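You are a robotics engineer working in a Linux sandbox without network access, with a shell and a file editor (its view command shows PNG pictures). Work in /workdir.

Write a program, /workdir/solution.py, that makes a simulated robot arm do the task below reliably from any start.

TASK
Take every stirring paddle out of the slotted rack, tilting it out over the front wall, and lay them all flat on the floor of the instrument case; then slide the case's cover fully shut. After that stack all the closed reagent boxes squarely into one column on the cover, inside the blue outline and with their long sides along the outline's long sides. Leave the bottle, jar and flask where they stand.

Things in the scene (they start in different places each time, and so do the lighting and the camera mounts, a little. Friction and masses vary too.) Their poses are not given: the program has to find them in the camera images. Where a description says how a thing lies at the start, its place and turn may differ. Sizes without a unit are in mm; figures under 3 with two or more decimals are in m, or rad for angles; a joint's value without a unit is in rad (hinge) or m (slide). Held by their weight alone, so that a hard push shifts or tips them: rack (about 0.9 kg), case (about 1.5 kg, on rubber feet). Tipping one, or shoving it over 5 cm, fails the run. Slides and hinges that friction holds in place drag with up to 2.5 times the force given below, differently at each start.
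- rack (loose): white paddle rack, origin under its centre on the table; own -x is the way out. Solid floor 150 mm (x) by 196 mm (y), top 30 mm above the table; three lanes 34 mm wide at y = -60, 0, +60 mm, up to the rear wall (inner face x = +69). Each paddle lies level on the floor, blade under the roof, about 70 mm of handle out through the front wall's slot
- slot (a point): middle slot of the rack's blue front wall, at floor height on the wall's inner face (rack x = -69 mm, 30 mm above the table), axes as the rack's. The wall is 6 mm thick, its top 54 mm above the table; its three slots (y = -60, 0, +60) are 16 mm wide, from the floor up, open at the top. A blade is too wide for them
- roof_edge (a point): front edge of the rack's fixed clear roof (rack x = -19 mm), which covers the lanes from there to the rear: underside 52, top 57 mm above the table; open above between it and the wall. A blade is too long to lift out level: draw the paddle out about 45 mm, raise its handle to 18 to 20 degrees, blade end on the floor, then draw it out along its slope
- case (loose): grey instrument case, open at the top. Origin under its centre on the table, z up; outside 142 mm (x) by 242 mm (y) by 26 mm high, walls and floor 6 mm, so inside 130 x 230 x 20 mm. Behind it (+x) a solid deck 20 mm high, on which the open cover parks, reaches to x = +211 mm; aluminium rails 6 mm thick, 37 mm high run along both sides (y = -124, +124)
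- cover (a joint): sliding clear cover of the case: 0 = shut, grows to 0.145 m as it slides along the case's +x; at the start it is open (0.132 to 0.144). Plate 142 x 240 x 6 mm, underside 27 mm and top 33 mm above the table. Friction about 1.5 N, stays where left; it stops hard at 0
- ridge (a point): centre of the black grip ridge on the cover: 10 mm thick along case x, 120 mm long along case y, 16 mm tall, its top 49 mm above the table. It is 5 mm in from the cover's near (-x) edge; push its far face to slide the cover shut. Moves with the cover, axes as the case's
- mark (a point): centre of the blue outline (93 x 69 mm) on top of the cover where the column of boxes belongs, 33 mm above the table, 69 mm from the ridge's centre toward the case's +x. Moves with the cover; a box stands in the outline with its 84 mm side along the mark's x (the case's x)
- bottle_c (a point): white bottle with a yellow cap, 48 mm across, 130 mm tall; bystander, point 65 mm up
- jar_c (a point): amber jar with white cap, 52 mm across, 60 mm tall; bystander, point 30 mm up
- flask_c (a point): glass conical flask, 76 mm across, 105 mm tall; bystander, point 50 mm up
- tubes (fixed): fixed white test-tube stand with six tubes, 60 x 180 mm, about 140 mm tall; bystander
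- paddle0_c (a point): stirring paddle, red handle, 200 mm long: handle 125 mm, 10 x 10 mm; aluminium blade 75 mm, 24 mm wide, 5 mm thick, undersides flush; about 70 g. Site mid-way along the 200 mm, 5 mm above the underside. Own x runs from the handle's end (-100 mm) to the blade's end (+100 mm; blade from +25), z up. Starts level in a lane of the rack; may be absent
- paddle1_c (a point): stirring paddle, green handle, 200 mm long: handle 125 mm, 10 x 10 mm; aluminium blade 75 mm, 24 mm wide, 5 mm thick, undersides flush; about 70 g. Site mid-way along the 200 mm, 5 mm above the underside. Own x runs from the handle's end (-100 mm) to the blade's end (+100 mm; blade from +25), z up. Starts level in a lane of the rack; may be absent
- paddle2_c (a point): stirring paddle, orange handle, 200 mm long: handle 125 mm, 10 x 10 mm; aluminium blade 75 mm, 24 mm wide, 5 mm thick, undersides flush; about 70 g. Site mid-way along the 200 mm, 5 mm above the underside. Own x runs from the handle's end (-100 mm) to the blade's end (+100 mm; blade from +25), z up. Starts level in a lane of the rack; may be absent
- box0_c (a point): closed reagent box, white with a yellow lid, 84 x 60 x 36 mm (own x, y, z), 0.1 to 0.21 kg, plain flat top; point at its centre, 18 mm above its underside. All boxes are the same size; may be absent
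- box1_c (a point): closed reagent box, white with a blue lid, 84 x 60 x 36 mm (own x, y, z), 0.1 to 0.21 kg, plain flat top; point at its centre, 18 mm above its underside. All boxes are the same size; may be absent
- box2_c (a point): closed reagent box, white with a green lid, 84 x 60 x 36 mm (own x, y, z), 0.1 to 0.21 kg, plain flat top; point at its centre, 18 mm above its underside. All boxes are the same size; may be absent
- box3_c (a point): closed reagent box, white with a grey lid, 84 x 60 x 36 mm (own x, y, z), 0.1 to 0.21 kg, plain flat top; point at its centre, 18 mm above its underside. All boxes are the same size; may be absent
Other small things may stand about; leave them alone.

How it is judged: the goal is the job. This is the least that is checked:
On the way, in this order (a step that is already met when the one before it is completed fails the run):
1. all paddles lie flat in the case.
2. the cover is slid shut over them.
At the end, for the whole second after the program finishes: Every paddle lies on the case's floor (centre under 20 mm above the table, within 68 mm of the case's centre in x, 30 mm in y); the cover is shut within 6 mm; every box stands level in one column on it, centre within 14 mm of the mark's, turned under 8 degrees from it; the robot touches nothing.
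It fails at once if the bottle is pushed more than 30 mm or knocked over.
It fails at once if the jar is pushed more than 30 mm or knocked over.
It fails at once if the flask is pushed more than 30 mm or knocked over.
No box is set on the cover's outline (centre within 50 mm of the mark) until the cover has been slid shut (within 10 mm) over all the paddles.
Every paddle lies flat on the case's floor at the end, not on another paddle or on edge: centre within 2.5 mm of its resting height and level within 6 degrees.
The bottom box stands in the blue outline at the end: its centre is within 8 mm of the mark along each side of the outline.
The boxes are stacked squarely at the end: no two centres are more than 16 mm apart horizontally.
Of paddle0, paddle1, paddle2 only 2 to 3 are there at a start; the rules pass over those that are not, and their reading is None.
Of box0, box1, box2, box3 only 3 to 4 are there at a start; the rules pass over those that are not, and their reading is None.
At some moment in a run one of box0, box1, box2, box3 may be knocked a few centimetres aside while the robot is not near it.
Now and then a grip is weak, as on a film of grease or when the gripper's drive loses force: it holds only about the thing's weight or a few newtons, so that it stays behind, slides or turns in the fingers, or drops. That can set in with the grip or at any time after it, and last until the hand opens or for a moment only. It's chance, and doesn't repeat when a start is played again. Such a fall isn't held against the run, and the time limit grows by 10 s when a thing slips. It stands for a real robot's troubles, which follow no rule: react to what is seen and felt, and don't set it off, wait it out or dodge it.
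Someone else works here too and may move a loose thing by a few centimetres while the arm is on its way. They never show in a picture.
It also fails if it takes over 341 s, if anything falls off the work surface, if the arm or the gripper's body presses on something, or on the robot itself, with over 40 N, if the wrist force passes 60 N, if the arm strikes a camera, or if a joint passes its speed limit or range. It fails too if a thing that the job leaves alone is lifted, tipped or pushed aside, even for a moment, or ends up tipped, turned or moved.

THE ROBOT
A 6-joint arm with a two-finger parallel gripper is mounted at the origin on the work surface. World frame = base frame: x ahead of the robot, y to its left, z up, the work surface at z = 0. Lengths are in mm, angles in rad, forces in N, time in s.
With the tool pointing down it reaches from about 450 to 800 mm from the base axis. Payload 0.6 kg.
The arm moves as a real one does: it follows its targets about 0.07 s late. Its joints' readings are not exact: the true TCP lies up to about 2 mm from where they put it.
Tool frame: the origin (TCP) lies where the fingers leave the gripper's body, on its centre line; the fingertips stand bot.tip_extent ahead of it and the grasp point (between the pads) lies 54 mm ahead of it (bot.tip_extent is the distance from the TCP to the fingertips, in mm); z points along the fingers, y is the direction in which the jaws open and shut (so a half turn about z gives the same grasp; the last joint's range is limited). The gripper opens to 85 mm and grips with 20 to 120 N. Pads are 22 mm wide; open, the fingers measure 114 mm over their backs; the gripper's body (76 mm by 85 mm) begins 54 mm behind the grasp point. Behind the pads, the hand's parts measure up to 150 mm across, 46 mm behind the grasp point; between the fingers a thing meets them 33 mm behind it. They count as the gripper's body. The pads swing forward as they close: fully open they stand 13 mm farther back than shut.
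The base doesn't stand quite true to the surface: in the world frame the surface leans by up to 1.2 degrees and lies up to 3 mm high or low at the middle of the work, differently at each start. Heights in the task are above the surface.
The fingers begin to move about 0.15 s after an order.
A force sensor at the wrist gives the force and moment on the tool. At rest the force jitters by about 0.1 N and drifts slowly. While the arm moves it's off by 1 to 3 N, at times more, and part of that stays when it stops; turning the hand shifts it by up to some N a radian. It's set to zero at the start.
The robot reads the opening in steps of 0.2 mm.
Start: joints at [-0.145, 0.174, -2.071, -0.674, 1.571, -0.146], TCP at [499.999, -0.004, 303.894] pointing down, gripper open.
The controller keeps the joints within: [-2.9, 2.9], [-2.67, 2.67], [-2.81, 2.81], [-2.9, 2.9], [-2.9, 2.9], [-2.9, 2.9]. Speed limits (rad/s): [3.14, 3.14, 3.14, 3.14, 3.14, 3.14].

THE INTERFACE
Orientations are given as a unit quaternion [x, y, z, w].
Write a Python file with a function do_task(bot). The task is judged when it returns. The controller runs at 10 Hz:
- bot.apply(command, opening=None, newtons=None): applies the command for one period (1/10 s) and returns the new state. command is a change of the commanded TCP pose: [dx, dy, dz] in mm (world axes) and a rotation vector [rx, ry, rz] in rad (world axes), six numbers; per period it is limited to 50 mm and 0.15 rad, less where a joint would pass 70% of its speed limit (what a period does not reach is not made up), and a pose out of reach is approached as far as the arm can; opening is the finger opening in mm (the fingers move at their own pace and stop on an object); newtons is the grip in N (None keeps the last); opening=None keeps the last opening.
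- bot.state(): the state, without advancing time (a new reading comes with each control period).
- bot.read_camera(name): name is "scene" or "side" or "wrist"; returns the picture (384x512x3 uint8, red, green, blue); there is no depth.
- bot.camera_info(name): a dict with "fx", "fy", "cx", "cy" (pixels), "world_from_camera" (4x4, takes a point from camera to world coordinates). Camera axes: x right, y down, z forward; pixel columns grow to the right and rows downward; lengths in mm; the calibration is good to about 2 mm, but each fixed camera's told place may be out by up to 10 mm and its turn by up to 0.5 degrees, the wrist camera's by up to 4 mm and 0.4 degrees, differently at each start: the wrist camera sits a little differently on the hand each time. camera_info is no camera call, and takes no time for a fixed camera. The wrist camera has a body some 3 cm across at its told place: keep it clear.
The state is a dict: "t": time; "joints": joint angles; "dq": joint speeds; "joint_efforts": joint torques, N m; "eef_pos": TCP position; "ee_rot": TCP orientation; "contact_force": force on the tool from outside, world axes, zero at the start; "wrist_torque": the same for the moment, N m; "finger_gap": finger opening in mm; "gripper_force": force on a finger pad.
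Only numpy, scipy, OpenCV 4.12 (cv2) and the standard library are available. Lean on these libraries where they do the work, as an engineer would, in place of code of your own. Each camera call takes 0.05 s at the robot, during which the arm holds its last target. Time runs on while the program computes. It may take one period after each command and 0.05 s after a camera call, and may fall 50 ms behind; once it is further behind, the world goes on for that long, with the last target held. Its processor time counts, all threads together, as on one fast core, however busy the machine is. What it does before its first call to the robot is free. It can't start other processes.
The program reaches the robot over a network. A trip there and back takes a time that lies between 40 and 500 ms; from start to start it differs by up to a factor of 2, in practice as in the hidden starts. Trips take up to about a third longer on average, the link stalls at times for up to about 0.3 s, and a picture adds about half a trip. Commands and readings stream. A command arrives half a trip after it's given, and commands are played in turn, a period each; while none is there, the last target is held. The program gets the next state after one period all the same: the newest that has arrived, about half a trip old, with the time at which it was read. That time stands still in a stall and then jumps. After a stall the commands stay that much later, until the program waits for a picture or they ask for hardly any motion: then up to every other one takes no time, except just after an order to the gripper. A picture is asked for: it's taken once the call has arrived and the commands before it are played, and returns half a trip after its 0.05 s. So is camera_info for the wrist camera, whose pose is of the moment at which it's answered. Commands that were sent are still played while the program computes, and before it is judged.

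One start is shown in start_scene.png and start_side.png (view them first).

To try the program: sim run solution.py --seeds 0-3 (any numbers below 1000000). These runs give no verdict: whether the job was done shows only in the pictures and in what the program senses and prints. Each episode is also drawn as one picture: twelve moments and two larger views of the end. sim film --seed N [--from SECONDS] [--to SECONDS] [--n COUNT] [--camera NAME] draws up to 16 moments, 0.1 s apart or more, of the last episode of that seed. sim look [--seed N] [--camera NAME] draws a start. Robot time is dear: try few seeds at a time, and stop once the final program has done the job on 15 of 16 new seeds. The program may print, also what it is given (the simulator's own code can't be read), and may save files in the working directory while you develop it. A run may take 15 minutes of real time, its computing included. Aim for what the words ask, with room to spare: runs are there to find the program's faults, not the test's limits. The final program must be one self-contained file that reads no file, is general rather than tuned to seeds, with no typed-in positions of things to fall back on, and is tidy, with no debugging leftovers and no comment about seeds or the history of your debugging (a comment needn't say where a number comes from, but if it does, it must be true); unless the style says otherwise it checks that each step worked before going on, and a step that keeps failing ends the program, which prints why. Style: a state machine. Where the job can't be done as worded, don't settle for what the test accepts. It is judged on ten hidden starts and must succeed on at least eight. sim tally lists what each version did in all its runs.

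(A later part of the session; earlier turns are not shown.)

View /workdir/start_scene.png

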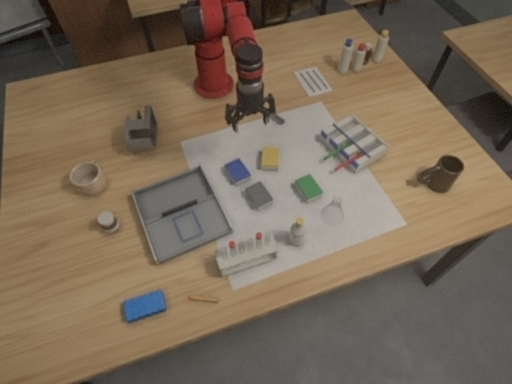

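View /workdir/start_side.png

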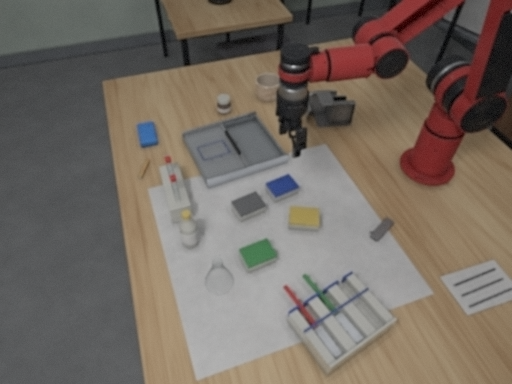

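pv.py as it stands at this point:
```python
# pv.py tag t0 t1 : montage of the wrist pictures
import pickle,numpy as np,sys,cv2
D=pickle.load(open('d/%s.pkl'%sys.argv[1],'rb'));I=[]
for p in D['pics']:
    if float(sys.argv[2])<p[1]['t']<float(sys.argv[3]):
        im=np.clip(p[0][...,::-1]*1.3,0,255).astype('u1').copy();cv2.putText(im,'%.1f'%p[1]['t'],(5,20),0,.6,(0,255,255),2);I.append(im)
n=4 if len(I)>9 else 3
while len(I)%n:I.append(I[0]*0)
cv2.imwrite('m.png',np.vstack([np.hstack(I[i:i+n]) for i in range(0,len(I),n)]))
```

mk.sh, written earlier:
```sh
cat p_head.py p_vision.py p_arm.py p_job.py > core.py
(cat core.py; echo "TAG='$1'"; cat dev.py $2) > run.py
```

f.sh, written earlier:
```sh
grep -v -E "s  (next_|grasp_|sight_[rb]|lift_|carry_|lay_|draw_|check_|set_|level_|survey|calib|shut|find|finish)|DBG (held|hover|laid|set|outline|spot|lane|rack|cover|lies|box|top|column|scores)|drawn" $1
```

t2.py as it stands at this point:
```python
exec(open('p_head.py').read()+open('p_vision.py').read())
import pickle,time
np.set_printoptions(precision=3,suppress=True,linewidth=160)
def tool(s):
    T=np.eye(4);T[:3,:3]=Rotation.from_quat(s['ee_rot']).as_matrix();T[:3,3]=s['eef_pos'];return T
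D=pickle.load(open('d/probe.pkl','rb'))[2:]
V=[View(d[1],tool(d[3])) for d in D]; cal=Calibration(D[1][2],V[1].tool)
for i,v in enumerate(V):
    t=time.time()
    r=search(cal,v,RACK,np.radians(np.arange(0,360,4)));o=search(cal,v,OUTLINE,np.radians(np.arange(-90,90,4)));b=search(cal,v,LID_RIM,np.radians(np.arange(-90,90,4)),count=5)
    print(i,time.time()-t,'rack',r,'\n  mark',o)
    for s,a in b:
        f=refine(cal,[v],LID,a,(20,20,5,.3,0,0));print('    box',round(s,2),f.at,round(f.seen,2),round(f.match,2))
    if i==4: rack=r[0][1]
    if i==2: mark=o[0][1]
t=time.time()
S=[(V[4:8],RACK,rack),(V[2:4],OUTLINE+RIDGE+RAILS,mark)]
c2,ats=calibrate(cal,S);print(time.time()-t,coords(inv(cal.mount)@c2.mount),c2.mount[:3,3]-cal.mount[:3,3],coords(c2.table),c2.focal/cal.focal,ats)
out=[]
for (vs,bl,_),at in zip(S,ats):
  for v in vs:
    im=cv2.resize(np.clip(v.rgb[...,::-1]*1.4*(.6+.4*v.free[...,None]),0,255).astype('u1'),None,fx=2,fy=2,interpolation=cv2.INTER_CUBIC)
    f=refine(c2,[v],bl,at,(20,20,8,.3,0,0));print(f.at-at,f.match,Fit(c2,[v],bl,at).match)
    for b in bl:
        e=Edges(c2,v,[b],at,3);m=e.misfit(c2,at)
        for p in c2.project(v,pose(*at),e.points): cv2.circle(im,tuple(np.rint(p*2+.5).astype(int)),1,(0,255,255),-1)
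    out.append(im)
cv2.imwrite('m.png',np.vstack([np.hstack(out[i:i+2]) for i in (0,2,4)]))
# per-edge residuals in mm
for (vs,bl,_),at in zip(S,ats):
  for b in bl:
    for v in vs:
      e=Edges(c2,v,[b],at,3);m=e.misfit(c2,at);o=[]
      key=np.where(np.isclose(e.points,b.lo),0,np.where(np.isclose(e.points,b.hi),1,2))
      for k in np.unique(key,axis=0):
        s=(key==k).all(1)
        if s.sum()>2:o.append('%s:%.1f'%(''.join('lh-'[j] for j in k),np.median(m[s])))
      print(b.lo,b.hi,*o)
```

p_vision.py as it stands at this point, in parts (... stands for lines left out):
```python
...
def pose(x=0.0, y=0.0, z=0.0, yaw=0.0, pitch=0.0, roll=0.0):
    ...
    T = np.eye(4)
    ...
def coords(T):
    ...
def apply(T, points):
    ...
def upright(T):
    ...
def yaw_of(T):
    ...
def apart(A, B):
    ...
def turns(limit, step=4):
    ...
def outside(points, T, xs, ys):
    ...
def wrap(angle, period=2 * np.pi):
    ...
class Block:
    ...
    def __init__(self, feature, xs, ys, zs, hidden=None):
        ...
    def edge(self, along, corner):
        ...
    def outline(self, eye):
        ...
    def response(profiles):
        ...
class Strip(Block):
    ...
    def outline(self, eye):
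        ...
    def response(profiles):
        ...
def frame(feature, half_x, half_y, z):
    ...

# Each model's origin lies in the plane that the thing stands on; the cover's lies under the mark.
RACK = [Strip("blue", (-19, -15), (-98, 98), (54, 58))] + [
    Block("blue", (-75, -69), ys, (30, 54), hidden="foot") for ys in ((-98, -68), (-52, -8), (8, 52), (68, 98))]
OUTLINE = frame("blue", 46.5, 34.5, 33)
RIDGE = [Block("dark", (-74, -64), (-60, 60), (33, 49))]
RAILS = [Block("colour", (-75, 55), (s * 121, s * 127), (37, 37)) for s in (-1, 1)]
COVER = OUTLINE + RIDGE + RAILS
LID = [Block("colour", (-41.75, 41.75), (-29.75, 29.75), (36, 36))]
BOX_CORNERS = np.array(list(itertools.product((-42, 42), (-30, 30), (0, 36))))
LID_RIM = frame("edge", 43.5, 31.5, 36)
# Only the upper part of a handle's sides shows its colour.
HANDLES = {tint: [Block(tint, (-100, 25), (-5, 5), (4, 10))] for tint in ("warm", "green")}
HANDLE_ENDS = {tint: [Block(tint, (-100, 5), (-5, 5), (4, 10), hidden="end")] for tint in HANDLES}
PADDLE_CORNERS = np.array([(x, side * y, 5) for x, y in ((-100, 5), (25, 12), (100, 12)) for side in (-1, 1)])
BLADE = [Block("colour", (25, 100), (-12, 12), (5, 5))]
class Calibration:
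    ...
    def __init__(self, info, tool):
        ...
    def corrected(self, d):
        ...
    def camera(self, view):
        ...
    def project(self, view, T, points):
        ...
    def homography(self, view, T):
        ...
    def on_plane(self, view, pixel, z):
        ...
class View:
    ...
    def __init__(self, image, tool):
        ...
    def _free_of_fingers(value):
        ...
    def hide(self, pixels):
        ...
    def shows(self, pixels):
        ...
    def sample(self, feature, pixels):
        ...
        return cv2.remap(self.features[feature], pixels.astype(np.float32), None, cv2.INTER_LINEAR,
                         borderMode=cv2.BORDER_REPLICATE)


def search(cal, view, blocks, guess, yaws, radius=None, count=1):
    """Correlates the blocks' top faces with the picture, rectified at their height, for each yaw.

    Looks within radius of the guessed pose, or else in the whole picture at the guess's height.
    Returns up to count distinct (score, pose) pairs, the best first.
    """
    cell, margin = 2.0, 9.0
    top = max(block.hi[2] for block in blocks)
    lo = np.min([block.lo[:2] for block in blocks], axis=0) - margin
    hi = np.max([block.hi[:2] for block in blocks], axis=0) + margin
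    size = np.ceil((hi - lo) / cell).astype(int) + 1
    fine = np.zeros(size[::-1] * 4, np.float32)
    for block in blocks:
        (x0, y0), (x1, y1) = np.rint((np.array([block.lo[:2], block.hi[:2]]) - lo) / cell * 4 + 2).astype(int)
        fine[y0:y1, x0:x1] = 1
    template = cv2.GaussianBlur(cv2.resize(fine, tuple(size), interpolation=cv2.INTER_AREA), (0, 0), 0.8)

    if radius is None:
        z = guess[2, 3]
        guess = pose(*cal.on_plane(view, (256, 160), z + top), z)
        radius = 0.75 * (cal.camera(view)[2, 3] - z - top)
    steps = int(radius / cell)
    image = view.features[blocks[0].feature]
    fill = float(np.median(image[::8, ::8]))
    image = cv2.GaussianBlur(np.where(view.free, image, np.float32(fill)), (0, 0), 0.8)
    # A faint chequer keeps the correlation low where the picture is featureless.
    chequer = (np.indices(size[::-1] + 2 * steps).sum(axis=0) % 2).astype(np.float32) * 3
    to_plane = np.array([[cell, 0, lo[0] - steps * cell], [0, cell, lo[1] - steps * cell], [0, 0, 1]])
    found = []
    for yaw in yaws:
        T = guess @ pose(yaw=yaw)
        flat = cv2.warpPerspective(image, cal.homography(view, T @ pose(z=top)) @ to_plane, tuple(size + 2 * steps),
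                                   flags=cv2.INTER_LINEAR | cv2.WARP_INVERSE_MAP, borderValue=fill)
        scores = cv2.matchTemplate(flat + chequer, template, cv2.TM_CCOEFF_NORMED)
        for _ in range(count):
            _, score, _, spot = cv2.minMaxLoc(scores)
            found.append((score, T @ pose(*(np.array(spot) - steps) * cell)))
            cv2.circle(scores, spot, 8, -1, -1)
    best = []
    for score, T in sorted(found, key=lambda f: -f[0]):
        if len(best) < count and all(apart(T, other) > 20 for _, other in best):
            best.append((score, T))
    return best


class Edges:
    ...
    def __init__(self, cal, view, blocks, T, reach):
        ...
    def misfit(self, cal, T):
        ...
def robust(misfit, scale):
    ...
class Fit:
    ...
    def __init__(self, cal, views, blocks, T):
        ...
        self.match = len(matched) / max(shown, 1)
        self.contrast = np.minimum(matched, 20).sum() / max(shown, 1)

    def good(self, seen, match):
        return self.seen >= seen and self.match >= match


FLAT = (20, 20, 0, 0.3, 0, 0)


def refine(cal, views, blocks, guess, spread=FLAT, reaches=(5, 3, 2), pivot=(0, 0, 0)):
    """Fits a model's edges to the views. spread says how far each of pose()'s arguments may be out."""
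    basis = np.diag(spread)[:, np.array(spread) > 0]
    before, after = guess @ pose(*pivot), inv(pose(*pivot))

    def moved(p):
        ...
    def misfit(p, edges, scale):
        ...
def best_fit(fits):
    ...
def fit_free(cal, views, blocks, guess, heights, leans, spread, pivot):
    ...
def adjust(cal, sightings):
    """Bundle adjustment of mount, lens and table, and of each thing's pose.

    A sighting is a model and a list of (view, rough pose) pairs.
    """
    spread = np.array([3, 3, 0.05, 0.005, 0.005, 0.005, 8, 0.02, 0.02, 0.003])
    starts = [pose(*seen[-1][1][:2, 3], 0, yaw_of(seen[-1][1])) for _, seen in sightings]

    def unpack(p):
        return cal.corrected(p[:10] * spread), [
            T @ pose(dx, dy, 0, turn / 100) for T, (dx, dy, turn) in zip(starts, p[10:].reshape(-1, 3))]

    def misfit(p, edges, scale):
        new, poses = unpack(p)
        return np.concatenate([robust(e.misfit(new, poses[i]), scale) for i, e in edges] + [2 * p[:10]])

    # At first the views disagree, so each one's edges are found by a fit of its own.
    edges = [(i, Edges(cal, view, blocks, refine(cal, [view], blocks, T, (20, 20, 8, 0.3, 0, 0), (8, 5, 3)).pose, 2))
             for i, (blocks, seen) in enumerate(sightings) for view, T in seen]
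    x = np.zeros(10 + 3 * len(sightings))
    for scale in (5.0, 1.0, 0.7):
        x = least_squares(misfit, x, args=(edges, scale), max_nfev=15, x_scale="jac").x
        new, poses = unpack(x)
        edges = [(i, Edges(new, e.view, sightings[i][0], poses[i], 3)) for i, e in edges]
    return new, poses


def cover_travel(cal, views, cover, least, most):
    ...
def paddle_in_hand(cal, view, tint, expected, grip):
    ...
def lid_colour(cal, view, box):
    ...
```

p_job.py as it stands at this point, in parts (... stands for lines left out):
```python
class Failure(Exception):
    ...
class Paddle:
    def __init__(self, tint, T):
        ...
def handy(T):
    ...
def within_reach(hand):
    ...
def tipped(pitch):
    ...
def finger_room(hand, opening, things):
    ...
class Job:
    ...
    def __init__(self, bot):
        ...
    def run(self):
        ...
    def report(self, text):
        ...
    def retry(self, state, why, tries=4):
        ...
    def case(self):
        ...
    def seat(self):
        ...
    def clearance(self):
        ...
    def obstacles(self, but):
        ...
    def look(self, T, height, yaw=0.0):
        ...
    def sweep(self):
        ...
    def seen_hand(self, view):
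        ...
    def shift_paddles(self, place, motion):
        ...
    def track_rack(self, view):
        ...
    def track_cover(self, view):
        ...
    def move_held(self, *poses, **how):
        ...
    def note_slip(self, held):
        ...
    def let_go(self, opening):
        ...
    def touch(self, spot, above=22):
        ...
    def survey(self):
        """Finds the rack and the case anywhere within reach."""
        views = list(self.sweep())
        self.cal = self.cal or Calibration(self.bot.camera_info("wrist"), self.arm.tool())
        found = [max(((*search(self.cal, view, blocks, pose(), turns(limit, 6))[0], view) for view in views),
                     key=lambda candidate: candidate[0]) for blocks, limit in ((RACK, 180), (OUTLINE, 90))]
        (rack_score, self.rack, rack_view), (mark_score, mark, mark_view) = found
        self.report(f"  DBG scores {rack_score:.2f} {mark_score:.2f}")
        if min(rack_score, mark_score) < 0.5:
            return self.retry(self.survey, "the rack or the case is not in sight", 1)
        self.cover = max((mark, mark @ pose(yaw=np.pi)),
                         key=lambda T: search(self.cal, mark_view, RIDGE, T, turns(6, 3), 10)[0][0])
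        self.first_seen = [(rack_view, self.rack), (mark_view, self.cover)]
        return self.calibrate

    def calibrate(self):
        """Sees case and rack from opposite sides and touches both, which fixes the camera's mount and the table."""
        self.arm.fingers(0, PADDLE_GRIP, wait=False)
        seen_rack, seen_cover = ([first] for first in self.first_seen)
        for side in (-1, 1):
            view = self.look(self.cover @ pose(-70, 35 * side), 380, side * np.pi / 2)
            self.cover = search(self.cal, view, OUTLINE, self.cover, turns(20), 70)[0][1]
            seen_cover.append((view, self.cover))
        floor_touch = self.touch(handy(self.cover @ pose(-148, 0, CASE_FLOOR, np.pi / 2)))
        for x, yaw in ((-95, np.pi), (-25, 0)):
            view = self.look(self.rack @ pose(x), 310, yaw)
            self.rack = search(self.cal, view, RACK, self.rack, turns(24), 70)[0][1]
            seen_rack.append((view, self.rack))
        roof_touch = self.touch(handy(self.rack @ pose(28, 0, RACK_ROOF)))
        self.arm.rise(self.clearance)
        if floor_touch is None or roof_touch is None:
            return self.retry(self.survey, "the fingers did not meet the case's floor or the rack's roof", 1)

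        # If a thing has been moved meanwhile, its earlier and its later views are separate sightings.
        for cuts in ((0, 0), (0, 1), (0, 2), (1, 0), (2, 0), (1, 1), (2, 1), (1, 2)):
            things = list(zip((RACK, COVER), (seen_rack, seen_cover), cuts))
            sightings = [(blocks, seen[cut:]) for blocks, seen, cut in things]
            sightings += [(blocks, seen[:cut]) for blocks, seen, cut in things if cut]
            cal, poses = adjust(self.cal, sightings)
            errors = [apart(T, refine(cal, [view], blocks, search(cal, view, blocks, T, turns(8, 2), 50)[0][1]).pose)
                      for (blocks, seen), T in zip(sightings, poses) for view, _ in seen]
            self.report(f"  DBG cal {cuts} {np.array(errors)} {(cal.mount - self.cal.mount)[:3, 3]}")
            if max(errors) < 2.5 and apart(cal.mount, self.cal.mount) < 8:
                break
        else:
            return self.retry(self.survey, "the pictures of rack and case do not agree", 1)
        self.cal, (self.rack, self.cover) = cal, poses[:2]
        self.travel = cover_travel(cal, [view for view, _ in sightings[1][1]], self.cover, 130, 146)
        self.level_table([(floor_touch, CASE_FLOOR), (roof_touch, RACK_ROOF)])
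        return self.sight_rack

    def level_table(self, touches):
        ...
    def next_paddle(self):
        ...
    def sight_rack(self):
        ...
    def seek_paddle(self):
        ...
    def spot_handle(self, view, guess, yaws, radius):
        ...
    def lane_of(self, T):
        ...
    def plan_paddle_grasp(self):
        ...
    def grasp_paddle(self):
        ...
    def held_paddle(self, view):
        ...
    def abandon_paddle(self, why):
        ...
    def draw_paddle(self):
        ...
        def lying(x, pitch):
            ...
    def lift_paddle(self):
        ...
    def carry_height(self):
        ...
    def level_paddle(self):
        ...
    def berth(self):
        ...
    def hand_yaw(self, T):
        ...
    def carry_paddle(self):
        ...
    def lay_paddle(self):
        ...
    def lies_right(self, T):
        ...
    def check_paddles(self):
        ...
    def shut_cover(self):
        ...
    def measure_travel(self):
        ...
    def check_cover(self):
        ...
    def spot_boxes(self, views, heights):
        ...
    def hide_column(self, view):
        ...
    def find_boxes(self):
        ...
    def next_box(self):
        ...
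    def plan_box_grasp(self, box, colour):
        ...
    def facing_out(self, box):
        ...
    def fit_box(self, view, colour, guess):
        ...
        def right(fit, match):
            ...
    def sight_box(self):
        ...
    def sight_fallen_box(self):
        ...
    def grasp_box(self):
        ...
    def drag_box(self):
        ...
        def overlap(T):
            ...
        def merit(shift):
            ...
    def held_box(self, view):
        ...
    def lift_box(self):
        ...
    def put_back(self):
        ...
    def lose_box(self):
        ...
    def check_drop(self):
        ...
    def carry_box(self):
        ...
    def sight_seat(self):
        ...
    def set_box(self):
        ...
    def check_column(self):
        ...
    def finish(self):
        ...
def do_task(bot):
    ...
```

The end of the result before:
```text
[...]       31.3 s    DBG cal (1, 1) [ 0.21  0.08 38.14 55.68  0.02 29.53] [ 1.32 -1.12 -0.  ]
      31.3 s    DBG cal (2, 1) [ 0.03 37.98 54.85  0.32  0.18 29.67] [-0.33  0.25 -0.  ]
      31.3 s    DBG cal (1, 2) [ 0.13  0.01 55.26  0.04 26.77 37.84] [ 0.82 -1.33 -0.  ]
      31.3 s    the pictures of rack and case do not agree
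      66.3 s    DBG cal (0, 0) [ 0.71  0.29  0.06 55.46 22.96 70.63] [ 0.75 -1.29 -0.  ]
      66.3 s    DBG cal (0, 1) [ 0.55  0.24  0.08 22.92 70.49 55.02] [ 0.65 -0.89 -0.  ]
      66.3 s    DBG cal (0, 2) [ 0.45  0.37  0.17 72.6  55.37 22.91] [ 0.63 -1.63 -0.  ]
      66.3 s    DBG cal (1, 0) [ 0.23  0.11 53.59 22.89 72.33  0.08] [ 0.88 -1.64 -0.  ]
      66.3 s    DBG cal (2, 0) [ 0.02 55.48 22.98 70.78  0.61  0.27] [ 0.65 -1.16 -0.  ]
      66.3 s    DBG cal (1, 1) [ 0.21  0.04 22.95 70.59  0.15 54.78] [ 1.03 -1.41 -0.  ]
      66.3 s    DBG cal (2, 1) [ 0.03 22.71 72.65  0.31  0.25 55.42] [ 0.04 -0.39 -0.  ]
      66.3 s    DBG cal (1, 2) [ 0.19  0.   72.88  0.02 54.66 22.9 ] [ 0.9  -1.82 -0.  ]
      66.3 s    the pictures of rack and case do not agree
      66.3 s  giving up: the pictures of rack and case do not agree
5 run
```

```bash
cd /workdir; python3 - <<'E'
s=open('p_vision.py').read()
s=s.replace('''    cell, margin = 2.0, 9.0
''','''    cell, margin = 2.0, 9.0
    blocks = [block for block in blocks if block.feature == blocks[0].feature]
''').replace("Correlates the blocks' top faces with the picture, rectified at their height, for each yaw.","Correlates the blocks' top faces with the picture, rectified at their height, for each yaw.").replace("    Looks within radius of the guessed","    Only the blocks that show in the first one's feature count.\n    Looks within radius of the guessed")
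open('p_vision.py','w').write(s)
E
sh mk.sh d; cat > t5.py <<'E'
exec(open('off.py').read())
for tag,o in (('d_52140',0),('d_52140',7),('d_28432',0),('d_92929',0),('c_6975',0),('c_23731',0)):
    D,cal0=load(tag);V=[View(p[0],tool(p[1])) for p in D['pics'][o:o+7]];cal0=Calibration(D['info'],V[2].tool) if o==0 else cal0
    found=[max(((*search(cal0,v,b,pose(),turns(l,6))[0],v) for v in V[:3]),key=lambda c:c[0]) for b,l in ((RACK,180),(OUTLINE,90))]
    sr=[(found[0][2],found[0][1])];sc=[(found[1][2],found[1][1])]
    for v in V[3:5]: sc.append((v,search(cal0,v,OUTLINE,sc[-1][1],turns(20),70)[0][1]))
    for v in V[5:7]: sr.append((v,search(cal0,v,RACK,sr[-1][1],turns(24),70)[0][1]))
    print([coords(T)[[0,1,3]] for _,T in sr+sc])
    for cuts in ((0,0),(0,1),(0,2)):
        things=list(zip((RACK,COVER),(sr,sc),cuts))
        S=[(b,s[c:]) for b,s,c in things]+[(b,s[:c]) for b,s,c in things if c]
        cal,P=adjust(cal0,S)
        print(tag,cuts,np.array([apart(T,refine(cal,[v],b,search(cal,v,b,T,turns(8,2),50)[0][1]).pose) for (b,s),T in zip(S,P) for v,_ in s]),(cal.mount-cal0.mount)[:3,3],coords(cal.table)[2:]*[1,57,57,57])
E
python3 t5.py; python3 pv.py d_52140 0 70
```

View /workdir/m.png

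```text
[array([531.46, 418.06,   1.68]), array([533.24, 420.25,   1.68]), array([533.45, 418.27,   1.68]), array([ 633.98, -293.77,    0.  ]), array([ 636.12, -291.91,   -0.07]), array([ 635.84, -295.9 ,   -0.07])]
d_52140 (0, 0) [0.11 0.25 0.1  0.15 0.14 0.2 ] [ 1.47  1.49 -0.  ] [ 0.45  0.    0.16 -0.04]
d_52140 (0, 1) [0.19 0.3  0.07 0.1  0.15 0.01] [ 1.71  1.47 -0.  ] [ 0.38  0.    0.14 -0.05]
d_52140 (0, 2) [0.06 0.16 0.12 0.   0.07 0.05] [ 1.46  1.26 -0.  ] [ 0.68  0.    0.17 -0.11]
[array([533.27, 418.21,   1.68]), array([533.06, 420.2 ,   1.68]), array([533.27, 418.21,   1.68]), array([ 642.72, -283.14,    0.  ]), array([ 644.72, -283.28,   -0.07]), array([ 646.99, -279.43,   -0.07])]
d_52140 (0, 0) [0.71 0.18 0.13 0.26 0.26 0.18] [ 1.94  1.69 -0.  ] [ 3.4   0.    0.43 -0.11]
d_52140 (0, 1) [0.1  0.21 0.09 0.13 0.08 0.04] [ 1.78  1.33 -0.  ] [ 4.71 -0.    0.55 -0.12]
d_52140 (0, 2) [0.68 0.17 0.11 0.02 0.26 0.16] [ 1.96  1.72 -0.  ] [ 3.33  0.    0.42 -0.12]
[array([501.08, 324.38,   1.68]), array([496.89, 325.95,   1.68]), array([498.88, 326.16,   1.68]), array([ 668.77, -246.46,    0.1 ]), array([ 666.36, -242.69,    0.1 ]), array([ 668.35, -242.48,    0.1 ])]
d_28432 (0, 0) [0.84 0.25 0.22 0.05 0.14 0.15] [ 0.78 -0.68 -0.  ] [ 4.45 -0.    0.53 -0.24]
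d_28432 (0, 1) [0.86 0.25 0.24 0.14 0.15 0.01] [ 0.78 -0.64 -0.  ] [ 4.5   0.    0.54 -0.24]
d_28432 (0, 2) [0.23 0.17 0.03 0.01 0.18 0.06] [ 0.41 -1.26 -0.  ] [ 4.22  0.    0.51 -0.3 ]
[array([506.67, 383.49,   1.36]), array([506.95, 385.47,   1.43]), array([504.41, 381.78,   1.43]), array([ 584.33, -255.66,    0.1 ]), array([ 586.32, -255.45,    0.1 ]), array([ 584.54, -257.65,    0.1 ])]
d_92929 (0, 0) [1.29 0.15 0.17 0.04 0.26 0.25] [0.54 2.18 0.  ] [-5.07  0.   -0.6   1.01]
d_92929 (0, 1) [1.14 0.17 0.17 0.29 0.27 0.1 ] [0.39 2.08 0.  ] [-5.18 -0.   -0.6   1.03]
d_92929 (0, 2) [0.79 0.23 0.05 0.1  0.2  0.07] [0.2  1.63 0.  ] [-5.97 -0.   -0.68  0.98]
[array([554.29, 312.43,   1.47]), array([550.29, 312.57,   1.54]), array([550.29, 312.57,   1.54]), array([ 594.03, -228.31,   -0.1 ]), array([ 581.99, -208.95,   -0.1 ]), array([ 581.99, -208.95,   -0.1 ])]
c_6975 (0, 0) [ 2.81  0.27  0.3  21.6   1.58  0.22] [ 1.88  1.99 -0.  ] [-9.16 -0.   -0.56  0.61]
c_6975 (0, 1) [1.17 0.29 0.14 0.08 0.16 0.08] [ 0.65  0.39 -0.  ] [-12.9   -0.    -1.02   0.45]
c_6975 (0, 2) [16.07 32.61  0.17  0.03  0.8   0.28] [  3.44 -12.25  -0.  ] [-8.84  0.   -0.73  0.39]
[array([488.32, 323.22,   1.26]), array([484.43, 332.43,   1.33]), array([484.44, 324.19,   1.33]), array([ 636.68, -226.68,   -0.1 ]), array([ 639.08, -222.91,   -0.1 ]), array([ 640.44, -229.08,   -0.1 ])]
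c_23731 (0, 0) [0.62 0.25 0.06 0.09 0.14 0.16] [ 3.33 -0.58 -0.  ] [-7.28 -0.   -0.48  1.09]
c_23731 (0, 1) [0.63 0.27 0.02 0.13 0.19 0.03] [ 3.28 -0.47 -0.  ] [-7.41  0.   -0.5   1.09]
c_23731 (0, 2) [0.45 0.28 0.14 0.01 0.26 0.12] [ 3.21 -0.95 -0.  ] [-6.75  0.   -0.43  0.99]
```

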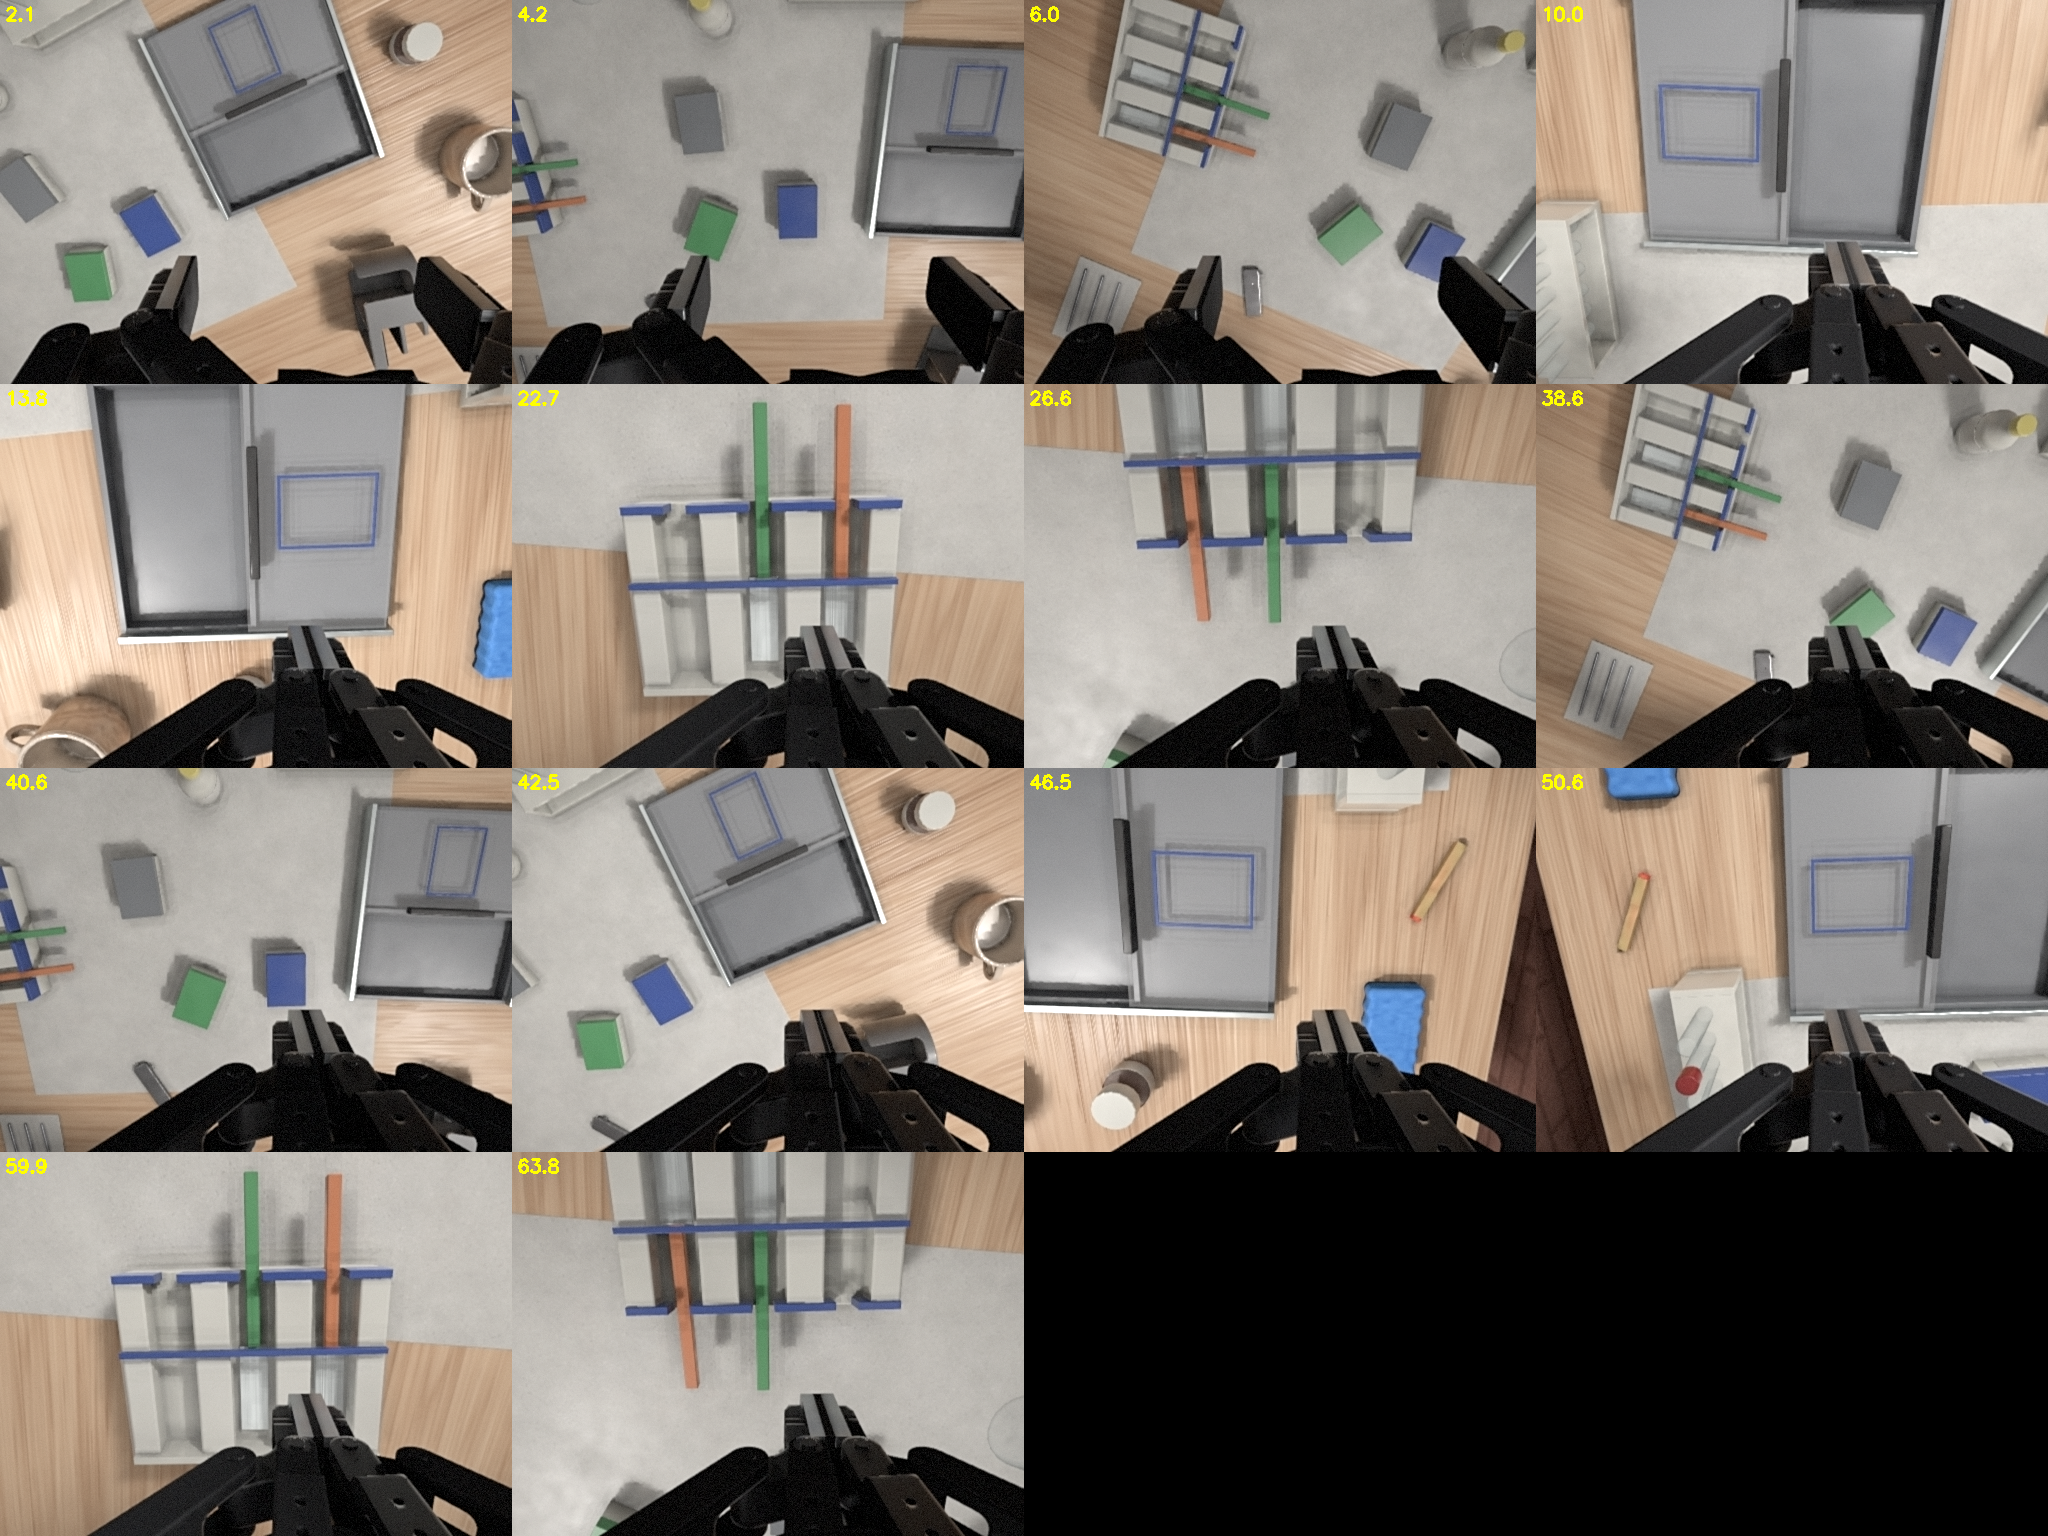

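```bash
cd /workdir; python3 - <<'E'
s=open('p_vision.py').read()
s=s.replace("COVER = OUTLINE + RIDGE + RAILS\n","COVER = OUTLINE + RIDGE + RAILS\nOPEN_CASE = COVER + [Block(\"colour\", (-205, -85), (s * 121, s * 127), (37, 37)) for s in (-1, 1)]\n")
open('p_vision.py','w').write(s)
s=open('p_job.py').read()
s=s.replace('''        self.cover = max((mark, mark @ pose(yaw=np.pi)),
                         key=lambda T: search(self.cal, mark_view, RIDGE, T, turns(6, 3), 10)[0][0])
''','''        mark = refine(self.cal, [mark_view], OUTLINE, mark).pose
        self.cover = best_fit(refine(self.cal, [mark_view], OPEN_CASE, T, ANY_HEIGHT, (8, 5, 3))
                              for T in (mark, mark @ pose(yaw=np.pi))).pose
        self.cover[2, 3] = 0
''').replace("max(errors) < 2.5","max(errors) < 3")
open('p_job.py','w').write(s)
s=open('p_vision.py').read()
s=s.replace("FLAT = (20, 20, 0, 0.3, 0, 0)\n","FLAT = (20, 20, 0, 0.3, 0, 0)\nANY_HEIGHT = (20, 20, 8, 0.3, 0, 0)\n").replace("blocks, T, (20, 20, 8, 0.3, 0, 0), (8","blocks, T, ANY_HEIGHT, (8")
open('p_vision.py','w').write(s)
E
sh mk.sh d; cat > t5.py <<'E'
exec(open('off.py').read())
for f in sorted(glob.glob('d/[bcd]_*.pkl')):
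  D,cal0=load(f[2:-4]);cal0=Calibration(D['info'],tool(D['pics'][2][1]))
  for o in ((0,7) if f[2]=='d' else (0,)):
    V=[View(p[0],tool(p[1])) for p in D['pics'][o:o+3]]
    if o: cal0=Calibration(D['info'],tool(D['pics'][2][1]))
    sc,mark,v=max(((*search(cal0,v,OUTLINE,pose(),turns(90,6))[0],v) for v in V),key=lambda c:c[0])
    mark=refine(cal0,[v],OUTLINE,mark).pose
    print(f,round(sc,2),round(yaw_of(mark),2),[(round(F.seen,2),round(float(F.contrast),1)) for F in (refine(cal0,[v],OPEN_CASE,T,ANY_HEIGHT,(8,5,3)) for T in (mark,mark@pose(yaw=np.pi)))])
E
python3 t5.py; sim run run.py --seeds 5 > d1.txt; sh f.sh d1.txt
```

```text
d/b_23731.pkl 0.85 -0.13 [(0.99, 15.3), (0.69, 9.3)]
d/b_30854.pkl 0.86 -0.02 [(0.87, 12.4), (0.55, 10.5)]
d/b_6975.pkl 0.85 -0.1 [(0.91, 13.8), (0.8, 8.3)]
d/b_9789.pkl 0.86 0.07 [(0.98, 15.4), (0.77, 9.2)]
d/c_18037.pkl 0.87 -0.14 [(0.99, 16.1), (0.69, 8.9)]
d/c_23731.pkl 0.85 -0.13 [(0.99, 15.3), (0.69, 9.3)]
d/c_27100.pkl 0.82 -0.04 [(0.84, 15.0), (0.52, 9.8)]
d/c_37495.pkl 0.83 -0.09 [(0.64, 13.6), (0.49, 9.0)]
d/c_6975.pkl 0.85 -0.1 [(0.91, 13.8), (0.8, 8.3)]
d/c_92929.pkl 0.88 0.1 [(1.0, 13.7), (0.82, 7.7)]
d/d_18037.pkl 0.87 -0.14 [(0.99, 16.1), (0.69, 8.9)]
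d/d_18037.pkl 0.85 -0.14 [(0.99, 15.9), (0.7, 9.0)]
d/d_27100.pkl 0.82 -0.04 [(0.84, 15.0), (0.52, 9.8)]
d/d_27100.pkl 0.82 -0.04 [(0.83, 15.3), (0.52, 10.2)]
d/d_28432.pkl 0.84 0.13 [(0.68, 13.3), (0.55, 9.4)]
d/d_28432.pkl 0.85 0.13 [(0.92, 13.9), (0.59, 7.3)]
d/d_52140.pkl 0.86 -0.04 [(0.94, 15.9), (0.53, 10.6)]
d/d_52140.pkl 0.85 -0.03 [(0.68, 14.3), (0.52, 9.6)]
d/d_92929.pkl 0.88 0.1 [(1.0, 13.7), (0.82, 7.7)]
d/d_92929.pkl 0.86 0.1 [(1.0, 14.1), (0.82, 8.3)]
seed 5: ran (202.06 s, 3.19 s of it while the program computed)
  peaks (forces smoothed over 0.04 s; joint_speed as a share of its limit): {'wrist_N': 20.94, 'joint_speed': 0.5}; upsets: ['box3 knocked at 72.7 s']
  printed:
    tag d_18037
      31.3 s    DBG cal (0, 0) [0.86 0.23 0.02 0.17 0.3  0.16] [-2.07 -1.24 -0.  ]
      31.3 s    DBG felt minus seen: 5.3 2.7; cover open 133.0 mm
     117.4 s    DBG stop True 0.7
     121.2 s    the cover is open 0.0 mm
     200.6 s    the cover is open 0.0 mm
     200.6 s  done: 3 paddles in the shut case, 4 boxes stacked on it
1 run
```

```bash
cd /workdir; python3 - <<'E'
s=open('p_vision.py').read()
s=s.replace("OPEN_CASE = COVER + [","OPEN_END = RIDGE + [")
open('p_vision.py','w').write(s)
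s=open('p_job.py').read()
s=s.replace('''        self.cover = best_fit(refine(self.cal, [mark_view], OPEN_CASE, T, ANY_HEIGHT, (8, 5, 3))
                              for T in (mark, mark @ pose(yaw=np.pi))).pose
''','''        ways = [refine(self.cal, [mark_view], OUTLINE + OPEN_END, T, ANY_HEIGHT, (8, 5, 3)).pose
                for T in (mark, mark @ pose(yaw=np.pi))]
        self.cover = best_fit(Fit(self.cal, [mark_view], OPEN_END, T) for T in ways).pose
''')
open('p_job.py','w').write(s)
s=open('t5.py').read().replace("refine(cal0,[v],OPEN_CASE,T,ANY_HEIGHT,(8,5,3))","Fit(cal0,[v],OPEN_END,refine(cal0,[v],OUTLINE+OPEN_END,T,ANY_HEIGHT,(8,5,3)).pose)");open('t5.py','w').write(s)
E
sh mk.sh e; python3 t5.py; sim run run.py --seeds 6-11 > e1.txt; sh f.sh e1.txt
```

```text
d/b_23731.pkl 0.85 -0.13 [(1.0, 17.3), (0.45, 2.4)]
d/b_30854.pkl 0.86 -0.02 [(1.0, 12.4), (0.4, 8.7)]
d/b_6975.pkl 0.85 -0.1 [(0.82, 15.9), (0.6, 1.9)]
d/b_9789.pkl 0.86 0.07 [(1.0, 16.3), (0.62, 5.2)]
d/c_18037.pkl 0.87 -0.14 [(1.0, 18.2), (0.42, 6.0)]
d/c_23731.pkl 0.85 -0.13 [(1.0, 17.3), (0.45, 2.4)]
d/c_27100.pkl 0.82 -0.04 [(0.99, 16.6), (0.37, 7.7)]
d/c_37495.pkl 0.83 -0.09 [(0.6, 16.0), (0.31, 5.1)]
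d/c_6975.pkl 0.85 -0.1 [(0.82, 15.9), (0.6, 1.9)]
d/c_92929.pkl 0.88 0.1 [(1.0, 15.1), (0.68, 1.8)]
d/d_18037.pkl 0.87 -0.14 [(1.0, 18.2), (0.42, 6.0)]
d/d_18037.pkl 0.5 -0.18 [(0.41, 4.9), (0.31, 0.0)]
d/d_27100.pkl 0.82 -0.04 [(0.99, 16.6), (0.37, 7.7)]
d/d_27100.pkl 0.82 -0.04 [(0.99, 17.3), (0.37, 8.1)]
d/d_28432.pkl 0.84 0.13 [(0.68, 15.7), (0.43, 6.4)]
d/d_28432.pkl 0.85 0.13 [(1.0, 16.5), (0.39, 1.5)]
d/d_52140.pkl 0.86 -0.04 [(1.0, 18.1), (0.21, 5.7)]
d/d_52140.pkl 0.85 -0.03 [(0.68, 17.1), (0.36, 7.0)]
d/d_92929.pkl 0.88 0.1 [(1.0, 15.1), (0.68, 1.8)]
d/d_92929.pkl 0.86 0.1 [(1.0, 15.6), (0.68, 1.9)]
seed 6: ran (185.17 s, 3.54 s of it while the program computed)
  peaks (forces smoothed over 0.04 s; joint_speed as a share of its limit): {'wrist_N': 26.44, 'joint_speed': 0.48}; upsets: ['box0 knocked at 21.8 s']
  printed:
    tag e_27100
      31.1 s    DBG cal (0, 0) [0.75 0.23 0.11 0.05 0.14 0.07] [ 0.63 -0.67  0.  ]
      31.1 s    DBG felt minus seen: -0.0 -1.7; cover open 140.0 mm
      67.0 s    the grip is feeble: gripping again
      97.6 s    DBG stop True 0.5
     101.7 s    the cover is open 0.0 mm
     183.7 s    the cover is open 0.0 mm
     183.7 s  done: 2 paddles in the shut case, 4 boxes stacked on it
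seed 7: ran (209.28 s, 2.89 s of it while the program computed)
  peaks (forces smoothed over 0.04 s; joint_speed as a share of its limit): {'wrist_N': 25.72, 'joint_speed': 0.48}; upsets: ['box1 knocked at 33.3 s']
  printed:
    tag e_92929
      31.7 s    DBG cal (0, 0) [1.41 0.18 0.16 0.1  0.17 0.22] [0.54 2.19 0.  ]
      31.7 s    DBG felt minus seen: 1.3 0.4; cover open 140.5 mm
     121.3 s    DBG stop True -0.8
     125.2 s    the cover is open 0.0 mm
     199.9 s    it has slid 4 mm and turned -7 degrees
     207.8 s    the cover is open 0.0 mm
     207.8 s  done: 3 paddles in the shut case, 4 boxes stacked on it
seed 8: ran (174.57 s, 3.18 s of it while the program computed)
  peaks (forces smoothed over 0.04 s; joint_speed as a share of its limit): {'wrist_N': 23.63, 'joint_speed': 0.5}; upsets: ['case was moved 16 mm at 14.7 s', 'box3 knocked at 17.2 s']
  printed:
    tag e_52140
      31.8 s    DBG cal (0, 0) [0.19 0.31 0.1  0.14 0.15 0.19] [ 1.51  1.58 -0.  ]
      31.8 s    DBG felt minus seen: 2.3 0.8; cover open 133.0 mm
      97.4 s    DBG stop True 0.1
     101.2 s    the cover is open 0.0 mm
     173.1 s    the cover is open 0.0 mm
     173.1 s  done: 2 paddles in the shut case, 3 boxes stacked on it
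seed 9: ran (185.52 s, 3.07 s of it while the program computed)
  peaks (forces smoothed over 0.04 s; joint_speed as a share of its limit): {'wrist_N': 15.77, 'joint_speed': 0.47}; upsets: ['case was moved 22 mm at 14.2 s', 'box3 knocked at 47.0 s']
  printed:
    tag e_28432
      31.3 s    DBG cal (0, 0) [0.81 0.25 0.31 0.04 0.12 0.16] [ 0.78 -0.67 -0.  ]
      31.3 s    DBG felt minus seen: 1.9 -0.2; cover open 132.0 mm
      63.6 s    the grip is feeble: gripping again
      93.9 s    DBG stop True 0.4
      97.7 s    the cover is open 0.0 mm
     116.9 s    the box's seat has been moved
     116.9 s  sight_seat
     184.1 s    the cover is open 0.5 mm
     184.1 s  done: 2 paddles in the shut case, 4 boxes stacked on it
seed 10: ran (198.33 s, 3.1 s of it while the program computed)
  peaks (forces smoothed over 0.04 s; joint_speed as a share of its limit): {'wrist_N': 31.38, 'joint_speed': 0.45}; upsets: ['box2 knocked at 17.9 s']
  printed:
    tag e_26766
      32.6 s    DBG cal (0, 0) [0.18 0.29 0.15 0.05 0.1  0.16] [ 3.03  2.48 -0.  ]
      32.6 s    DBG felt minus seen: 4.9 2.9; cover open 137.0 mm
     120.7 s    DBG stop True 0.1
     124.5 s    the cover is open 0.0 mm
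     196.9 s    the cover is open 0.0 mm
     196.9 s  done: 3 paddles in the shut case, 3 boxes stacked on it
seed 11: ran (176.84 s, 3.5 s of it while the program computed)
  peaks (forces smoothed over 0.04 s; joint_speed as a share of its limit): {'wrist_N': 29.28, 'joint_speed': 0.49}; upsets: ['box2 knocked at 25.7 s']
  printed:
    tag e_95230
      33.3 s    DBG cal (0, 0) [1.03 0.19 0.15 0.27 0.11 0.27] [ 3.26  0.24 -0.  ]
      33.3 s    DBG felt minus seen: 3.8 2.5; cover open 143.0 mm
      96.0 s    DBG stop True 0.1
      99.8 s    the cover is open 0.0 mm
     165.6 s    the grey box is not where it was
     175.4 s    the cover is open 0.0 mm
     175.4 s  done: 2 paddles in the shut case, 3 boxes stacked on it
6 run
```

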